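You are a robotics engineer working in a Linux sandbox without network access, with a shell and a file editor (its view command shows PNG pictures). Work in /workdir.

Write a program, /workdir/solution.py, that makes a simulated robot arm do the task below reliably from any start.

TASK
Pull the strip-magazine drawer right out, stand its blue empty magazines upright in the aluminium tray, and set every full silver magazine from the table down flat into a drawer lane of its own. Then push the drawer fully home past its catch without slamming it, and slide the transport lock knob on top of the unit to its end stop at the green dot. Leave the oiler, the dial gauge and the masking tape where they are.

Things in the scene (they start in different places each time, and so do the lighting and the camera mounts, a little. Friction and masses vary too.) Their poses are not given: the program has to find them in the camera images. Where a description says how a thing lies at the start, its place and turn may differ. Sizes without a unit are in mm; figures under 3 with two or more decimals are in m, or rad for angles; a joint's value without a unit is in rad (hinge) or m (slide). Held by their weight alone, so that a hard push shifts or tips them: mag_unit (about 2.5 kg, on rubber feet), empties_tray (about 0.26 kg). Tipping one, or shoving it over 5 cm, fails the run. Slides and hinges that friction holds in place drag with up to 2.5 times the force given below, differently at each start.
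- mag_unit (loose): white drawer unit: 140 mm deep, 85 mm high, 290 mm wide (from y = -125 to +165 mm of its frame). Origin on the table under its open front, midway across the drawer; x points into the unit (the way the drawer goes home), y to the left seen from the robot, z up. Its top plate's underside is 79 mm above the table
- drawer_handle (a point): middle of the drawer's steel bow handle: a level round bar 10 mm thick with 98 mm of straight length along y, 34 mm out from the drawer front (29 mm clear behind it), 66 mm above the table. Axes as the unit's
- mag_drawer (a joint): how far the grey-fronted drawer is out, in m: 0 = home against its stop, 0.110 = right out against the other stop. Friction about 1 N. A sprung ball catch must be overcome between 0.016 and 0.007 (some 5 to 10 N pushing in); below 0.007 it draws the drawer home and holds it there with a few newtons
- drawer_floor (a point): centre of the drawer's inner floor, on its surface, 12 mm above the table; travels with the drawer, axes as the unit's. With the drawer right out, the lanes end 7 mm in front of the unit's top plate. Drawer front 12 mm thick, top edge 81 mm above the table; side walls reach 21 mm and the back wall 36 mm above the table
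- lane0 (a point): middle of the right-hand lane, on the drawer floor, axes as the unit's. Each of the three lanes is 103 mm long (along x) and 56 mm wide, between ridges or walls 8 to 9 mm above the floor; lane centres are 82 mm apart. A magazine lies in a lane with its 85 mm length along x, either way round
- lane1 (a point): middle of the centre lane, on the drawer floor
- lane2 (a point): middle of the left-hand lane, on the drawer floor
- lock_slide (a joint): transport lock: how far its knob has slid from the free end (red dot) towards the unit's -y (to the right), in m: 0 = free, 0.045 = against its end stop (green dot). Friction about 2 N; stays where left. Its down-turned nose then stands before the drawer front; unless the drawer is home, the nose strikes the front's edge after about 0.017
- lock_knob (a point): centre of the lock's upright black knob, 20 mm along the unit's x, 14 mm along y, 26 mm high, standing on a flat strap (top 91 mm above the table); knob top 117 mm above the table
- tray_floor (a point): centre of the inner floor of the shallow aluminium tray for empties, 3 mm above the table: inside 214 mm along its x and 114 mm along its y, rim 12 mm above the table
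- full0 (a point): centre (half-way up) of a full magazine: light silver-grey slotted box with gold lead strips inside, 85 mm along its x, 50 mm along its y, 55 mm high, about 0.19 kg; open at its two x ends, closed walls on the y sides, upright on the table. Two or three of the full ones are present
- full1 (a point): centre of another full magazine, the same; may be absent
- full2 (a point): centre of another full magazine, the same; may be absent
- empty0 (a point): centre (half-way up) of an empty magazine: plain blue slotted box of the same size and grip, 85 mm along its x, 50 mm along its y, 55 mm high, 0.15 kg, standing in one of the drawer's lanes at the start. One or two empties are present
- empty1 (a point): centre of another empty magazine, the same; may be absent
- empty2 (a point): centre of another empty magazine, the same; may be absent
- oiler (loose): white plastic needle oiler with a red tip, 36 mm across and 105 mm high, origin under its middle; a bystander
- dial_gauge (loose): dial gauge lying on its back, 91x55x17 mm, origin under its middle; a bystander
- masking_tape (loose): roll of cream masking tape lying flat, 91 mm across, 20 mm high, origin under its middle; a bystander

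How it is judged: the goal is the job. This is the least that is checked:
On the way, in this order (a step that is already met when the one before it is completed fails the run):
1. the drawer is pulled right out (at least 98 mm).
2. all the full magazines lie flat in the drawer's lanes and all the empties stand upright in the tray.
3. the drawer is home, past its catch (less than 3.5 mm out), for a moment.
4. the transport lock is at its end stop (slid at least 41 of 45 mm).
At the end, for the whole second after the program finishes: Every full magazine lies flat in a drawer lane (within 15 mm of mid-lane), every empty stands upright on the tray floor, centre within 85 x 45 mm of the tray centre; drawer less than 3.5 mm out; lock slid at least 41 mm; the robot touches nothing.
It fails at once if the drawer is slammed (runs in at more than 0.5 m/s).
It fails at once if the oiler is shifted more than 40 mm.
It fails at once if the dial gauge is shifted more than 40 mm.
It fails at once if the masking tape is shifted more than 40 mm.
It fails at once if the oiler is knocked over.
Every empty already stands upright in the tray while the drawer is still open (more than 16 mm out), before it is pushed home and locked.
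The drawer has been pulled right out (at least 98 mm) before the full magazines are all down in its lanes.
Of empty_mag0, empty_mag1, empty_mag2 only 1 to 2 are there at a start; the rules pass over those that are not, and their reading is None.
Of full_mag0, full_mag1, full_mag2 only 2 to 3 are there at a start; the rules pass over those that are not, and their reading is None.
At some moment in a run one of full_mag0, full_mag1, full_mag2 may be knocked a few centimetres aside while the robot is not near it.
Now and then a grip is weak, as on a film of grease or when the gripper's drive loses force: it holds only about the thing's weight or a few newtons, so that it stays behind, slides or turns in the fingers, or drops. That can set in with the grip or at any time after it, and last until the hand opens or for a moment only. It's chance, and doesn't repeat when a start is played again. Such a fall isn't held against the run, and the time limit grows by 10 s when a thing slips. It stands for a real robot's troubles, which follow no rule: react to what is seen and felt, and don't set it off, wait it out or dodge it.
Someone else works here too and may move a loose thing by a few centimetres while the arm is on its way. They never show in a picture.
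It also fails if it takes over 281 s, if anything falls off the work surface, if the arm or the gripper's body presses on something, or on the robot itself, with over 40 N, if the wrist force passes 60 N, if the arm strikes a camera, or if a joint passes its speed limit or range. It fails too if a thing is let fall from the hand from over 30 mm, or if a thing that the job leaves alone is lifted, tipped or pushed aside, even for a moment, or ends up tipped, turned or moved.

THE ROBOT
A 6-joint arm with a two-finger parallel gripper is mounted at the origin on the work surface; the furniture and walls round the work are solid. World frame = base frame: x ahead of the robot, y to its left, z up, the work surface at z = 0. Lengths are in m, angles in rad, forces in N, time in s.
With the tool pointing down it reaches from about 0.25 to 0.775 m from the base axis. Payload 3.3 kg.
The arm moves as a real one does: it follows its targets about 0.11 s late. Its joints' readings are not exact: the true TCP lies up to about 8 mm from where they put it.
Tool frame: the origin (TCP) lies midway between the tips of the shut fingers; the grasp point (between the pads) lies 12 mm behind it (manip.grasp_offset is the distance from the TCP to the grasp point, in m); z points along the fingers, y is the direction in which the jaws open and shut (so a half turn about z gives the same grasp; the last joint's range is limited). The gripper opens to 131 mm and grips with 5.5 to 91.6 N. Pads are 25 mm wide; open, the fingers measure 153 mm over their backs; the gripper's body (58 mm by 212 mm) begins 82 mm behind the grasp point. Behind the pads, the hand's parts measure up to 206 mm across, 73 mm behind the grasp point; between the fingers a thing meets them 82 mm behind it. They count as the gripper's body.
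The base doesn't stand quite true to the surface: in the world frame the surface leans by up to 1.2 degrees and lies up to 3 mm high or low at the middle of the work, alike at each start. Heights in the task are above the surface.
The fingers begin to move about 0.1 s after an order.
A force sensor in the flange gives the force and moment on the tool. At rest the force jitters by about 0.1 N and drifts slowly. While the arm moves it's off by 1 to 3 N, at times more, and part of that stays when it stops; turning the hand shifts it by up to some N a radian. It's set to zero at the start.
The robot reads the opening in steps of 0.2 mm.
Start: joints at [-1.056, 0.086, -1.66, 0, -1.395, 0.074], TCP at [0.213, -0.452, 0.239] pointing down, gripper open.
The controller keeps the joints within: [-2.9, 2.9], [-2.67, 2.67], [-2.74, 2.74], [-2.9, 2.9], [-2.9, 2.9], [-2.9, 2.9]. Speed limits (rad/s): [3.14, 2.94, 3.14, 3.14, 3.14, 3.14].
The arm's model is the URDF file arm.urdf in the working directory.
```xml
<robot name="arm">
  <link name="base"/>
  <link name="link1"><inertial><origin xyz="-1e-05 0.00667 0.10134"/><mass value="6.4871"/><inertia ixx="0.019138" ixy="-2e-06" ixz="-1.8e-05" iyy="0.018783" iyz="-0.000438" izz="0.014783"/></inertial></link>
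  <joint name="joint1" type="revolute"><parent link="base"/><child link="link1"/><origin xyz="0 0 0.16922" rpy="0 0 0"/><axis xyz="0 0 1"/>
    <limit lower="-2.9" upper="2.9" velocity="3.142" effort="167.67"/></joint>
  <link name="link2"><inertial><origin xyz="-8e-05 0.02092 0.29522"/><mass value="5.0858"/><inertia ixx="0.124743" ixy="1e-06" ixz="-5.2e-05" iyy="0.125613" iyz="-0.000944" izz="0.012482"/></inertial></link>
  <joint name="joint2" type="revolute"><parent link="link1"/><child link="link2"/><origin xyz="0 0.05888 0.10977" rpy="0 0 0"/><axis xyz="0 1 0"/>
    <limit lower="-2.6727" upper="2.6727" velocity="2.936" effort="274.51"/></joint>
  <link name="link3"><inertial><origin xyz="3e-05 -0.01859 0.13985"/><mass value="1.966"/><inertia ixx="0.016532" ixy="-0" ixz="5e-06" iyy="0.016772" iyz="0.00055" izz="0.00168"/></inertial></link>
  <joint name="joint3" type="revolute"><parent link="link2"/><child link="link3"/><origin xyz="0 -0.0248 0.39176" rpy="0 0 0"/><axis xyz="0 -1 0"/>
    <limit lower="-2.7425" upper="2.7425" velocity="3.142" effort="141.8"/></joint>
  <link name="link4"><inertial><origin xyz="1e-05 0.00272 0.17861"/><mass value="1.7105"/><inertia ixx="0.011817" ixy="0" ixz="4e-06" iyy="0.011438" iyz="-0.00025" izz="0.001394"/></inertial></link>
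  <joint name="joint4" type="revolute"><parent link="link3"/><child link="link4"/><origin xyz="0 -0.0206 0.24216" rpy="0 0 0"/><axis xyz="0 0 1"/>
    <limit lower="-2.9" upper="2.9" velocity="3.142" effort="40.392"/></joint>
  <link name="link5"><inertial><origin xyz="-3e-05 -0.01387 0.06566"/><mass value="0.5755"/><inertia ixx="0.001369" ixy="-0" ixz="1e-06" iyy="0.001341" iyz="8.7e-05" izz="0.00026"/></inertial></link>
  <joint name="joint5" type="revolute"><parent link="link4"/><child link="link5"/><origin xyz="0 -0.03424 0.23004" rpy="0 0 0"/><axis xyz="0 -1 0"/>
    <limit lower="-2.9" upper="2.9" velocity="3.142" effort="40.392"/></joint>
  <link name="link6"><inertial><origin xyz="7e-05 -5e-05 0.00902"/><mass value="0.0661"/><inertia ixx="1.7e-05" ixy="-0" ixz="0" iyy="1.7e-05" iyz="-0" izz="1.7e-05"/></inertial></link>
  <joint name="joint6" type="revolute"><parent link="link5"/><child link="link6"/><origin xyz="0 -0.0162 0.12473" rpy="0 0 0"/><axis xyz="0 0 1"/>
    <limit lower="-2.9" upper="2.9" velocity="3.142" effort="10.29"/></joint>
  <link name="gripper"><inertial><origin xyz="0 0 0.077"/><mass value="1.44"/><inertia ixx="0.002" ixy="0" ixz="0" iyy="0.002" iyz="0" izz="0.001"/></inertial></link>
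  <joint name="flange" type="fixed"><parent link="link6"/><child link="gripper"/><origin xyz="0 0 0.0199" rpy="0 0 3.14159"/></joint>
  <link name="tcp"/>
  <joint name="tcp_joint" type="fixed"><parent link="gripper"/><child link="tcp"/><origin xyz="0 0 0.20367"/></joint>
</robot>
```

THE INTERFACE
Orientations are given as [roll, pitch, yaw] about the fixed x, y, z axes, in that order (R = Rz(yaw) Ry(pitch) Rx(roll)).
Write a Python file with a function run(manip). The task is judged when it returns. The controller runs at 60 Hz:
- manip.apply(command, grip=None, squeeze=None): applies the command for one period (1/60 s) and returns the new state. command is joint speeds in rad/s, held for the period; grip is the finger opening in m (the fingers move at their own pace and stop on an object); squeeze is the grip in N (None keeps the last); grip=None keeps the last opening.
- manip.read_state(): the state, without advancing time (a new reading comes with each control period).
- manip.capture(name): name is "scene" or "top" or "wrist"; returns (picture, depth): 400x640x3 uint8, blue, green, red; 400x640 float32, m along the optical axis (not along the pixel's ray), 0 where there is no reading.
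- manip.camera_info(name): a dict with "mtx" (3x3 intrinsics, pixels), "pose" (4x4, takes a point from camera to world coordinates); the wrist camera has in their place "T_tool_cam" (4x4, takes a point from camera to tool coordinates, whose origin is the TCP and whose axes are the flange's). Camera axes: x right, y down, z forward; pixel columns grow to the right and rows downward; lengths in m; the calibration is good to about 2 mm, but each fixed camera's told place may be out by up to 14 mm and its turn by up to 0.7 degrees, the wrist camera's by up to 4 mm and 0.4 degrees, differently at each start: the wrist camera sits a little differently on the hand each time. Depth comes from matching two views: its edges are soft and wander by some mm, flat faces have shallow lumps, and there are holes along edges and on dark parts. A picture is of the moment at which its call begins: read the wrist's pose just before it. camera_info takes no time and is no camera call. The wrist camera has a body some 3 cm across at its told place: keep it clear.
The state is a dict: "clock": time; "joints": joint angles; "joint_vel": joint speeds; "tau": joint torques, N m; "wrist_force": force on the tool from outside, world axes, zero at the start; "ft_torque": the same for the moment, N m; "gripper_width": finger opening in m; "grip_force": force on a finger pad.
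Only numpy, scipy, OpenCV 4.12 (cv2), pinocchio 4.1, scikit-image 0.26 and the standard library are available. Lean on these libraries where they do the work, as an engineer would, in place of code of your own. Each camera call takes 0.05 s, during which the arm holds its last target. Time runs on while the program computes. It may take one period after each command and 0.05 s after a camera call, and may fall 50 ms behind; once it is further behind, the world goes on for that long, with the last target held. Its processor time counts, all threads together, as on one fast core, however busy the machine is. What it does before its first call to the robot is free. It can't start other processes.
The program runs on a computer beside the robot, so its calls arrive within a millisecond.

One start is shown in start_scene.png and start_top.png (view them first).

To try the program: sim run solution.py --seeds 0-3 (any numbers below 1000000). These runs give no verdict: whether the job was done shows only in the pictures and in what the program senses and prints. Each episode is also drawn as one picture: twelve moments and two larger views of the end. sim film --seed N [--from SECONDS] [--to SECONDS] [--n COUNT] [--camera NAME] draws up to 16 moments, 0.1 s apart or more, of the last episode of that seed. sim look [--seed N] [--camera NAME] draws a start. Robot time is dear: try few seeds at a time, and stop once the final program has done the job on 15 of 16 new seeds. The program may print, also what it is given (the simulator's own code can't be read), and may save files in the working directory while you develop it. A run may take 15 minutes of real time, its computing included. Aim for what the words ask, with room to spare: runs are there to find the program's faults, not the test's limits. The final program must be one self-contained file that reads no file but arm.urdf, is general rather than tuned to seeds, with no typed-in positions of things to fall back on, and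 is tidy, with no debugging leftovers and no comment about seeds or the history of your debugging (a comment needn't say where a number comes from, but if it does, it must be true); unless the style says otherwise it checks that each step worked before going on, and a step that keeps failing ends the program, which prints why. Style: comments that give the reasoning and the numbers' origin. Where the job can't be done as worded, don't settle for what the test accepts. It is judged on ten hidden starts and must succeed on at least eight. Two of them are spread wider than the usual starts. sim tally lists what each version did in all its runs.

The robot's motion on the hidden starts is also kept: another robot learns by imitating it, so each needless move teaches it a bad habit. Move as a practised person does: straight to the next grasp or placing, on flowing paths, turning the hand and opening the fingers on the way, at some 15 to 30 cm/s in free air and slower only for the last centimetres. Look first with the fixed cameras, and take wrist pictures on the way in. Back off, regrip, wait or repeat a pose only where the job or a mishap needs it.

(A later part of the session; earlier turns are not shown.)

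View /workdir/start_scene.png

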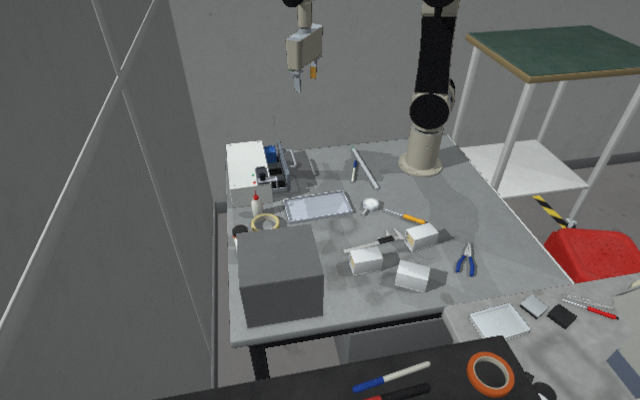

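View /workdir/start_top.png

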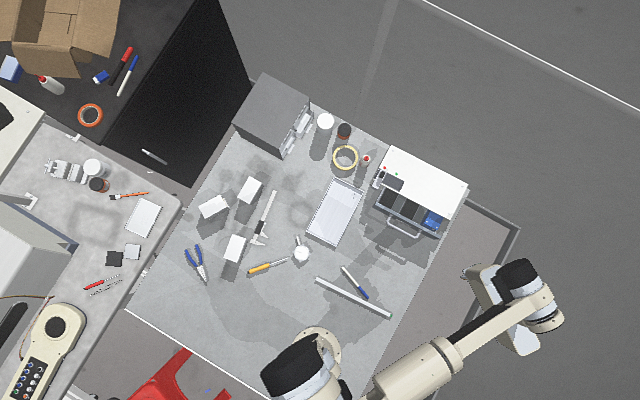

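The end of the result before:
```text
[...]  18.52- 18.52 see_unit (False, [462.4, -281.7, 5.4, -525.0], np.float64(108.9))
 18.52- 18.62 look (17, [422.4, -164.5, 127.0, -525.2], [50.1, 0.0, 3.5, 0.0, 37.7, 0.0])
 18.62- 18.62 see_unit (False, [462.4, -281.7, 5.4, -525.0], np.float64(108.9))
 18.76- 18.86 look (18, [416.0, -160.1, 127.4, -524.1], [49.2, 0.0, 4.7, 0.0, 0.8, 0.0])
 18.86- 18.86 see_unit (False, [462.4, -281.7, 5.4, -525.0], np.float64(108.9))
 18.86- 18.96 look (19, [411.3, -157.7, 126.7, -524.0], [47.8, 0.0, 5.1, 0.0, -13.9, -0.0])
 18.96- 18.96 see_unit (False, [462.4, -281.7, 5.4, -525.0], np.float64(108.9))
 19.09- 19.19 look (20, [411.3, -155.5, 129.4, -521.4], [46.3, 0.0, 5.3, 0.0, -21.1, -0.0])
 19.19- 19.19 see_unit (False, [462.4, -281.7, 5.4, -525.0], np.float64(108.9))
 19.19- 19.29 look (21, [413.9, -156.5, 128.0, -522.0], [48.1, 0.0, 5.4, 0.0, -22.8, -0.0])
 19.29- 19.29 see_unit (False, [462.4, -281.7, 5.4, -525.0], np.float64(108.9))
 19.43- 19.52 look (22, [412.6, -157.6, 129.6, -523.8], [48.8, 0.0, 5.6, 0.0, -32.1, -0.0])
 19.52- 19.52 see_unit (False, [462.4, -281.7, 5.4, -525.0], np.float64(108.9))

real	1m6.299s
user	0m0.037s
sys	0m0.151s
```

```bash
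cd /workdir; cat > shots.py <<'E'
import sys,pickle,numpy as np,cv2
d=pickle.load(open(f'data/{sys.argv[1]}.pkl','rb'));o=[]
for i in sys.argv[2:]:
    im,dep=d['end'][i] if i in d['end'] else d['shots'][int(i)][2]
    h=cv2.applyColorMap(np.clip((dep-.12)/.25*255,0,255).astype(np.uint8),cv2.COLORMAP_TURBO);h[dep==0]=0
    im=im.copy();cv2.putText(im,i,(5,20),0,.7,(0,0,255),2);o.append(np.hstack([im,h])[:320])
cv2.imwrite('pics/s.png',np.vstack(o))
E
python3 shots.py r2266787 5 7 9 13 14
```

View /workdir/pics/s.png

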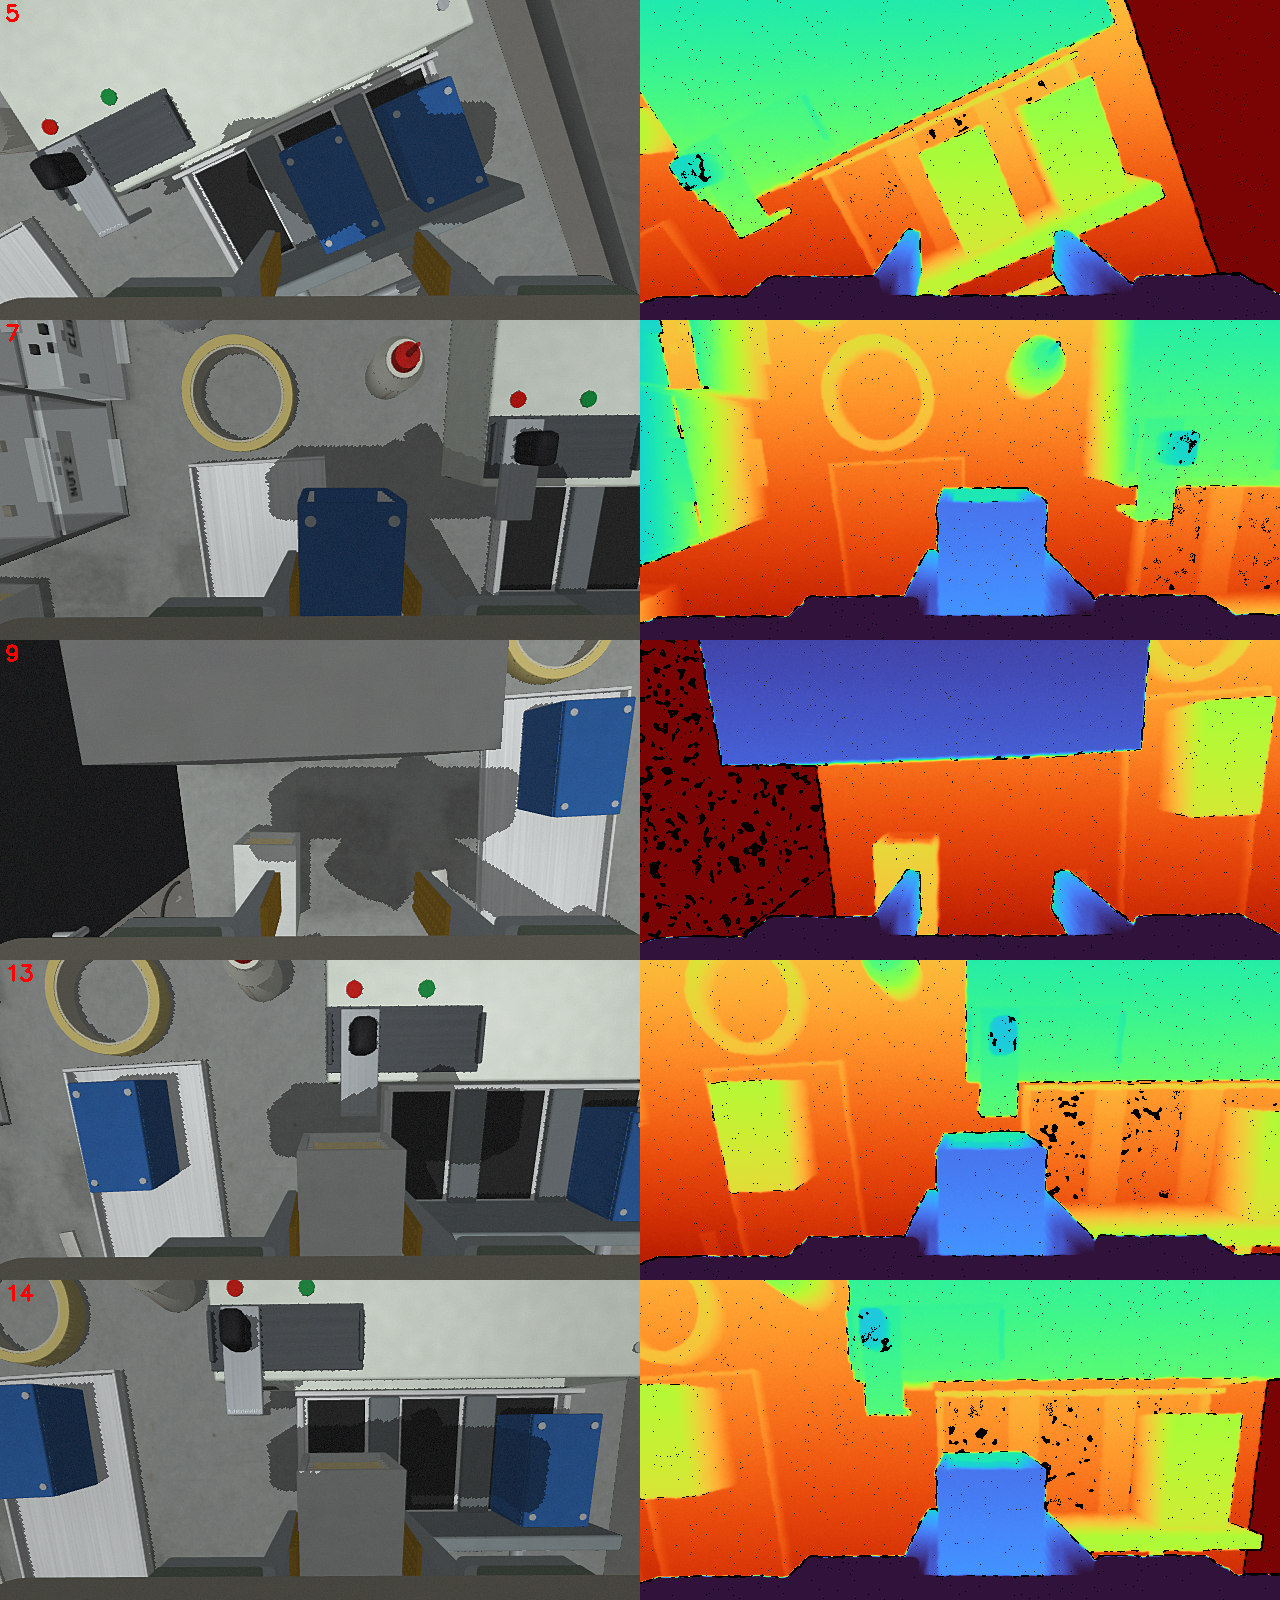

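```bash
cd /workdir; cat > off2.py <<'E'
import numpy as np, pickle, cv2, solution as S
np.set_printoptions(precision=4,suppress=True,linewidth=150)
model=S.pin.buildModelFromUrdf('arm.urdf')
d=pickle.load(open('data/r2266787.pkl','rb'));e=pickle.load(open('data/ex.pkl','rb'))
data=model.createData()
def hand(st):
    S.pin.framesForwardKinematics(model,data,st['joints']);return np.linalg.inv(d['table'])@data.oMf[model.getFrameId('tcp')].homogeneous@S.FLIP
for st,shot in [(s[1],s[3]) for s in e['shots'][:7]]+[(s[1],s[2]) for s in d['shots'][3:8]]:
    v=S.View(*shot,d['info']['wrist']['mtx'],hand(st)@d['mount'],2)
    u=S.refine_unit(v,S.pose(.462,-.28,0,-.527),True)
    if u is None: continue
    p,n,f=S.plate_edges(v,u,.015)
    print([ (int(m.sum()),round(float(np.median(f[m]))*1000,1) if m.any() else 0) for m in [(n==k).all(1) for k in ((-1,0),(1,0),(0,1),(0,-1))]],end=' ')
    g=np.dstack(np.meshgrid(np.arange(.035,.075,.0005),np.arange(.07,.16,.0005)))
    h,c=v.sample(g@u[:2,:2].T+u[:2,3],.085)
    for m in (c[...,2]>1.7*c[...,1],c[...,1]>1.7*c[...,2]): print(g[m].mean(0) if m.any() else 0,m.sum()/4,c[m].mean(0).round() if m.any() else 0,end=' ')
    print()
L=d['log']
for st,at,h in L:
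    if 3.2<st['clock']<5.2 or 10.9<st['clock']<11.9:
        if round(st['clock']*60)%2==0: print(round(st['clock'],2),(at[:3]*1000).round(1),(h[:3,3]*1000).round(1),st['wrist_force'].round(1),round(st['gripper_width']*1000,1),round(st['grip_force'],1))
E
python3 off2.py
```

```text
[(45, -0.0), (0, 0), (20, -1.0), (33, -0.6)] [0.0557 0.148 ] 78.0 [ 24.  29. 157.] [0.0559 0.1031] 75.5 [ 59. 120.  33.] 
[(45, -0.1), (0, 0), (20, -1.1), (34, -0.7)] [0.0557 0.1481] 79.25 [ 23.  29. 156.] [0.0557 0.1034] 75.75 [ 59. 120.  32.] 
[(45, -0.2), (0, 0), (19, -1.1), (32, -0.7)] [0.0559 0.1482] 81.0 [ 19.  25. 153.] [0.0559 0.1031] 77.75 [ 56. 118.  29.] 
[(26, -0.1), (24, 0.7), (0, 0), (40, 0.1)] 0 0.0 0 0 0.0 0 
[(5, -0.2), (15, -0.6), (27, 0.0), (0, 0)] [0.0565 0.1483] 77.0 [ 18.  22. 110.] [0.0564 0.1035] 75.0 [30. 61. 17.] 
[(33, 0.1), (43, -0.0), (0, 0), (40, 0.0)] 0 0.0 0 0 0.0 0 
[(33, -0.2), (26, 0.5), (0, 0), (40, 0.2)] 0 0.0 0 0 0.0 0 
[(46, 0.0), (0, 0), (12, -0.0), (1, -2.7)] [0.0576 0.1494] 81.5 [ 19.  28. 173.] [0.0575 0.1047] 79.75 [ 61. 130.  29.] 
[(46, 0.0), (0, 0), (10, -0.7), (22, -0.7)] [0.0563 0.1485] 80.75 [ 21.  28. 171.] [0.0563 0.1034] 77.25 [ 63. 131.  33.] 
3.21 [ 382.1 -231.2   61.4] [ 382.3 -231.3   61.7] [ 4.7 -3.8 -0.2] 27.4 0.0
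3.23 [ 382.1 -231.2   61.4] [ 382.3 -231.4   61.7] [ 4.8 -3.9 -0. ] 24.9 0.0
3.27 [ 382.1 -231.2   61.4] [ 382.4 -231.4   61.7] [ 4.7 -3.5 -0.2] 15.5 0.0
3.29 [ 382.1 -231.2   61.4] [ 382.4 -231.4   61.7] [ 3.7 -2.6  2.7] 12.1 6.9
3.31 [ 382.1 -231.2   61.4] [ 382.3 -231.3   61.7] [11.5 -8.1 -6.5] 9.4 20.5
3.33 [ 382.1 -231.2   61.4] [ 382.4 -231.4   61.6] [ 5.5 -4.9  1. ] 9.4 20.0
3.38 [ 382.1 -231.2   61.4] [ 382.6 -231.5   61.6] [ 3.2 -2.7  1.9] 9.4 20.0
3.39 [ 382.1 -231.2   61.4] [ 382.6 -231.5   61.6] [ 3.4 -2.5  2. ] 9.4 20.0
3.41 [ 382.  -231.2   61.4] [ 382.6 -231.5   61.6] [ 3.1 -2.7  1.9] 9.4 20.0
3.42 [ 381.9 -231.1   61.4] [ 382.6 -231.5   61.6] [ 3.4 -2.6  1.8] 9.4 20.0
3.48 [ 381.  -230.6   61.4] [ 382.6 -231.5   61.6] [ 3.5 -2.6  2.2] 9.4 20.0
3.49 [ 380.5 -230.3   61.4] [ 382.6 -231.5   61.6] [ 4.2 -2.8  2.8] 9.4 20.0
3.51 [ 379.9 -229.9   61.4] [ 382.5 -231.5   61.6] [ 6.2 -3.7  3.5] 9.4 20.0
3.52 [ 379.1 -229.5   61.4] [ 382.5 -231.5   61.5] [ 7.6 -4.1  5.6] 9.4 20.0
3.58 [ 376.2 -227.8   61.4] [ 382.2 -231.3   61.3] [ 8.5 -3.3  6.3] 9.4 20.0
3.59 [ 374.9 -227.    61.4] [ 382.  -231.2   61.3] [ 9.4 -2.3  6.2] 9.4 20.0
3.61 [ 373.6 -226.3   61.4] [ 381.6 -231.    61.2] [10.1 -1.5  5.5] 9.4 20.0
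3.62 [ 372.2 -225.4   61.4] [ 381.1 -230.8   61.2] [11.2 -0.4  5.5] 9.4 20.0
3.67 [ 367.4 -222.6   61.4] [ 378.8 -229.6   61.1] [12.   1.1  5.4] 9.4 20.0
3.69 [ 365.7 -221.6   61.4] [ 377.7 -229.1   61. ] [12.5  1.4  5. ] 9.4 20.0
3.71 [ 364.  -220.6   61.4] [ 376.5 -228.5   61. ] [12.7  1.4  4.8] 9.4 20.0
3.73 [ 362.2 -219.6   61.4] [ 375.2 -227.8   60.9] [11.5  1.   4.6] 9.4 20.0
3.77 [ 357.1 -216.6   61.4] [ 370.4 -225.5   60.8] [11.7  0.8  4.1] 9.4 20.0
3.79 [ 355.3 -215.6   61.4] [ 368.6 -224.7   60.8] [11.5  0.9  3.8] 9.4 20.0
3.81 [ 353.6 -214.6   61.4] [ 366.8 -223.8   60.8] [11.4  1.1  2.8] 9.4 20.0
3.83 [ 351.9 -213.6   61.4] [ 365.  -222.8   60.8] [11.3  1.2  3.2] 9.4 20.0
3.88 [ 346.9 -210.6   61.4] [ 359.5 -219.8   60.7] [11.2  1.4  2.4] 9.4 20.0
3.89 [ 345.3 -209.7   61.4] [ 357.7 -218.8   60.7] [10.9  1.4  1.8] 9.4 20.0
3.91 [ 343.9 -208.8   61.4] [ 355.9 -217.8   60.7] [11.1  1.4  1.5] 9.4 20.0
3.92 [ 342.5 -208.    61.4] [ 354.1 -216.7   60.7] [10.1  1.4  1.5] 9.4 20.0
3.98 [ 338.9 -205.9   61.4] [ 348.9 -213.8   60.7] [10.2  1.   1.2] 9.4 20.0
3.99 [ 337.9 -205.4   61.4] [ 347.3 -212.8   60.7] [9.8 1.8 1.5] 9.4 20.0
4.01 [ 337.1 -204.9   61.4] [ 345.7 -211.9   60.7] [9.9 1.7 0.7] 9.4 20.0
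4.03 [ 336.3 -204.4   61.4] [ 344.1 -211.    60.8] [9.5 1.7 0.8] 9.4 20.0
4.08 [ 334.7 -203.5   61.4] [ 340.1 -208.7   60.8] [9.4 1.  0.7] 9.4 20.0
4.09 [ 334.3 -203.3   61.4] [ 339.  -208.    60.8] [9.3 1.3 0.3] 9.4 20.0
4.11 [ 334.  -203.1   61.4] [ 338.  -207.4   60.8] [9.4 1.1 0.5] 9.4 20.0
4.12 [ 333.7 -202.9   61.4] [ 337.  -206.9   60.8] [9.3 0.6 0.1] 9.4 20.0
4.17 [ 333.2 -202.6   61.4] [ 334.9 -205.7   60.9] [9.3 1.2 0. ] 9.4 20.0
4.19 [ 333.  -202.5   61.4] [ 334.5 -205.4   60.9] [ 9.4  1.  -0.1] 9.4 20.0
4.21 [ 332.9 -202.4   61.4] [ 334.  -205.1   60.9] [ 9.8  1.1 -0.2] 9.4 20.0
4.28 [ 332.2 -202.    61.4] [ 333.  -204.5   60.9] [10.3  0.7 -0. ] 9.4 20.0
4.29 [ 332.  -201.9   61.4] [ 332.8 -204.4   60.9] [10.   0.8 -0.4] 9.4 20.0
4.31 [ 331.8 -201.8   61.4] [ 332.6 -204.3   60.9] [10.4  0.6 -0.8] 9.4 20.0
4.33 [ 331.6 -201.7   61.4] [ 332.5 -204.2   60.9] [10.   0.7 -0.7] 9.4 20.0
4.38 [ 331.1 -201.4   61.4] [ 332.  -203.9   60.8] [10.2  0.8 -0.4] 9.4 20.0
4.39 [ 331.  -201.3   61.4] [ 331.8 -203.8   60.8] [10.1  0.7 -0.5] 9.4 20.0
4.41 [ 330.8 -201.2   61.4] [ 331.7 -203.7   60.7] [10.2  1.  -0.5] 9.4 20.0
4.42 [ 330.6 -201.1   61.4] [ 331.5 -203.6   60.7] [10.1  0.9 -0.4] 9.4 20.0
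4.47 [ 330.1 -200.8   61.4] [ 331.  -203.3   60.7] [10.4  1.2 -0.6] 9.4 20.0
4.49 [ 329.9 -200.7   61.4] [ 330.8 -203.2   60.7] [10.2  1.1 -0.6] 9.4 20.0
4.51 [ 329.7 -200.6   61.4] [ 330.6 -203.1   60.6] [10.3  0.7 -0.4] 9.4 20.0
4.53 [ 329.6 -200.5   61.4] [ 330.4 -203.    60.6] [10.3  1.1 -0.2] 9.4 20.0
4.58 [ 329.1 -200.2   61.4] [ 329.9 -202.7   60.6] [10.2  1.  -0.6] 9.4 20.0
4.59 [ 328.9 -200.1   61.4] [ 329.7 -202.6   60.6] [10.5  0.9 -0.6] 9.4 20.0
4.61 [ 328.7 -200.    61.4] [ 329.6 -202.5   60.6] [10.   1.  -0.4] 9.4 20.0
4.62 [ 328.5 -199.9   61.4] [ 329.4 -202.4   60.6] [10.   0.7 -0.5] 9.4 20.0
4.67 [ 328.  -199.6   61.4] [ 328.9 -202.1   60.6] [10.   1.  -0.8] 9.4 20.0
4.69 [ 327.8 -199.5   61.4] [ 328.7 -202.    60.6] [10.   0.8 -0.5] 9.4 20.0
4.71 [ 327.7 -199.4   61.4] [ 328.5 -201.9   60.6] [10.1  0.8 -0.3] 9.4 20.0
4.72 [ 327.5 -199.3   61.4] [ 328.4 -201.8   60.6] [ 9.8  0.  -0.6] 9.4 20.0
4.78 [ 327.  -199.    61.4] [ 327.9 -201.5   60.6] [11.6 -1.8 -2.7] 9.4 20.0
4.79 [ 326.8 -198.9   61.4] [ 327.7 -201.4   60.6] [11.3 -3.5 -2. ] 9.4 20.0
4.81 [ 326.6 -198.8   61.4] [ 327.7 -201.4   60.7] [11.2 -3.3 -2.1] 9.4 20.0
4.83 [ 326.5 -198.7   61.4] [ 327.7 -201.4   60.7] [11.9 -3.5 -2.3] 9.4 20.0
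4.88 [ 327.8 -201.5   60.8] [ 327.8 -201.5   60.8] [13.6 -4.7 -3.1] 9.4 20.1
4.89 [ 327.8 -201.5   60.8] [ 327.8 -201.5   60.9] [13.  -4.6 -2.8] 9.4 20.1
4.91 [ 327.8 -201.5   60.8] [ 327.8 -201.5   61. ] [11.6 -4.2 -2.2] 9.4 20.1
4.92 [ 327.8 -201.5   60.8] [ 327.8 -201.5   61. ] [10.5 -3.8 -1.6] 9.4 20.1
4.97 [ 327.8 -201.5   60.8] [ 327.8 -201.5   61. ] [ 6.1 -3.7  0. ] 10.2 0.3
4.99 [ 327.8 -201.5   60.8] [ 327.8 -201.5   61. ] [ 4.2 -3.6 -0.9] 12.1 0.0
5.01 [ 327.8 -201.5   60.8] [ 327.7 -201.5   60.9] [ 5.1 -4.3  0.2] 14.4 0.0
5.03 [ 327.8 -201.5   60.8] [ 327.7 -201.5   61. ] [ 4.6 -3.6 -0.7] 17.3 0.0
5.08 [ 327.8 -201.5   60.8] [ 327.7 -201.5   61. ] [ 4.6 -3.9 -0.6] 25.4 0.0
5.09 [ 327.8 -201.5   60.8] [ 327.7 -201.5   60.9] [ 4.9 -3.8 -0.2] 26.7 0.0
5.11 [ 327.8 -201.5   60.8] [ 327.7 -201.5   61. ] [ 4.6 -4.  -0. ] 27.7 0.0
5.12 [ 327.8 -201.5   60.8] [ 327.7 -201.5   61. ] [ 4.3 -3.8 -0.4] 28.4 0.0
5.17 [ 327.8 -201.5   61. ] [ 327.7 -201.5   60.9] [ 4.6 -3.9 -0.2] 29.4 0.0
5.19 [ 327.8 -201.5   61.3] [ 327.7 -201.5   61. ] [ 4.7 -3.9 -0.2] 29.6 0.0
10.91 [592.   21.1  51.2] [593.1  22.1  69.5] [-3.1 -0.9 -1.8] 49.9 20.0
10.93 [592.   21.1  49.5] [592.7  22.1  66.5] [-4.1 -1.2 -2.4] 49.9 20.0
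10.97 [592.   21.1  45.5] [591.8  22.2  57.9] [-4.1 -1.  -2.4] 49.9 20.0
10.99 [592.   21.1  44.5] [591.5  22.2  55.4] [-4.4 -0.4 -3.1] 49.9 20.0
11.01 [592.   21.1  43.6] [591.2  22.2  53. ] [-4.2 -0.7 -2.8] 49.9 20.0
11.03 [592.   21.1  42.9] [591.   22.2  50.8] [-4.2 -0.9 -2.4] 49.9 20.0
11.07 [592.   21.1  41. ] [590.7  22.2  45.7] [-4.7 -0.4 -3.3] 49.9 20.0
11.09 [592.   21.1  40.4] [590.7  22.2  44.4] [-4.3 -0.8 -2.6] 49.9 20.0
11.11 [592.   21.1  39.7] [590.7  22.2  43.4] [-4.6 -0.8 -2.6] 49.9 20.0
11.12 [592.   21.1  39.1] [590.8  22.2  42.5] [-4.5 -0.5 -2.2] 49.9 20.0
11.18 [592.   21.1  37.2] [591.3  22.2  40.8] [-4.7 -0.5 -1.9] 49.9 20.0
11.19 [592.   21.1  36.6] [591.6  22.1  40.4] [-4.5 -0.2 -1.7] 49.9 20.0
11.21 [592.   21.1  36. ] [591.8  22.1  40. ] [-4.3 -0.2 -1.8] 49.9 20.0
11.22 [592.   21.1  35.5] [592.   22.   39.6] [-4.  -0.5 -1.3] 49.9 20.0
11.28 [592.   21.1  34.1] [592.6  21.8  38.5] [-4.8 -0.5 -1.3] 49.9 20.0
11.29 [592.   21.1  33.7] [592.7  21.8  38.1] [-4.5 -0.7 -1.5] 49.9 20.0
11.31 [592.   21.1  33.3] [592.8  21.7  37.6] [-4.3 -0.6 -1.5] 49.9 20.0
11.32 [592.   21.1  32.9] [592.8  21.7  37.2] [-4.6 -0.6 -1.6] 49.9 20.0
11.38 [592.   21.1  32.1] [592.8  21.5  35.7] [-4.2 -0.9 -1.6] 49.9 20.0
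11.39 [592.   21.1  31.8] [592.8  21.5  35.2] [-4.2 -0.5 -1.3] 49.9 20.0
11.41 [592.   21.1  31.6] [592.7  21.4  34.8] [-3.9 -0.9 -1.9] 49.9 20.0
11.43 [592.   21.1  31.4] [592.7  21.4  34.3] [-3.9 -0.8 -2. ] 49.9 20.0
11.47 [592.   21.1  30.8] [592.5  21.3  33.2] [-4.  -0.5 -2.2] 49.9 20.0
11.49 [592.   21.1  30.6] [592.5  21.2  32.8] [-4.3 -0.4 -1.9] 49.9 20.0
11.51 [592.   21.1  30.4] [592.4  21.2  32.5] [-4.1 -0.4 -2. ] 49.9 20.0
11.53 [592.   21.1  30.2] [592.4  21.2  32.3] [-4.2 -0.5 -1.6] 49.9 20.0
11.57 [592.   21.1  29.6] [592.4  21.2  31.6] [-4.  -0.8  2.9] 49.9 20.0
11.59 [592.   21.1  29.4] [592.5  21.1  31.4] [-4.5 -0.6  5.7] 49.9 20.0
11.61 [592.5  21.1  31.3] [592.5  21.1  31.3] [-4.2 -0.7  5.6] 49.9 20.0
11.62 [592.5  21.1  31.3] [592.6  21.1  31.2] [-6.1  0.1 10. ] 49.9 20.0
11.68 [592.5  21.1  31.3] [592.7  21.   31.2] [-5. -0.  8.] 49.9 20.0
11.69 [592.5  21.1  31.3] [592.7  21.   31.2] [-5.1  0.4  8.2] 49.9 20.0
11.71 [592.5  21.1  31.3] [592.7  21.   31.2] [-4.2 -0.2  0.2] 50.7 0.0
11.72 [592.5  21.1  31.3] [592.6  21.   31.1] [-4.9 -0.5 -0.8] 52.6 0.0
11.78 [592.5  21.1  31.3] [592.6  21.   31.1] [-4.3 -0.5 -0.4] 60.1 0.0
11.79 [592.5  21.1  31.3] [592.6  21.   31.1] [-3.3 -0.3  0.2] 61.8 0.0
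11.81 [592.5  21.1  31.3] [592.7  21.   31.1] [-4.1 -0.4 -0. ] 63.0 0.0
11.82 [592.5  21.1  31.3] [592.6  21.   31.1] [-4.  -0.4 -0. ] 63.8 0.0
11.88 [592.5  21.1  31.4] [592.6  21.   31.1] [-4.2 -0.6 -0.3] 65.2 0.0
11.89 [592.5  21.1  31.5] [592.6  21.   31.1] [-3.4 -0.6 -0. ] 65.4 0.0
```

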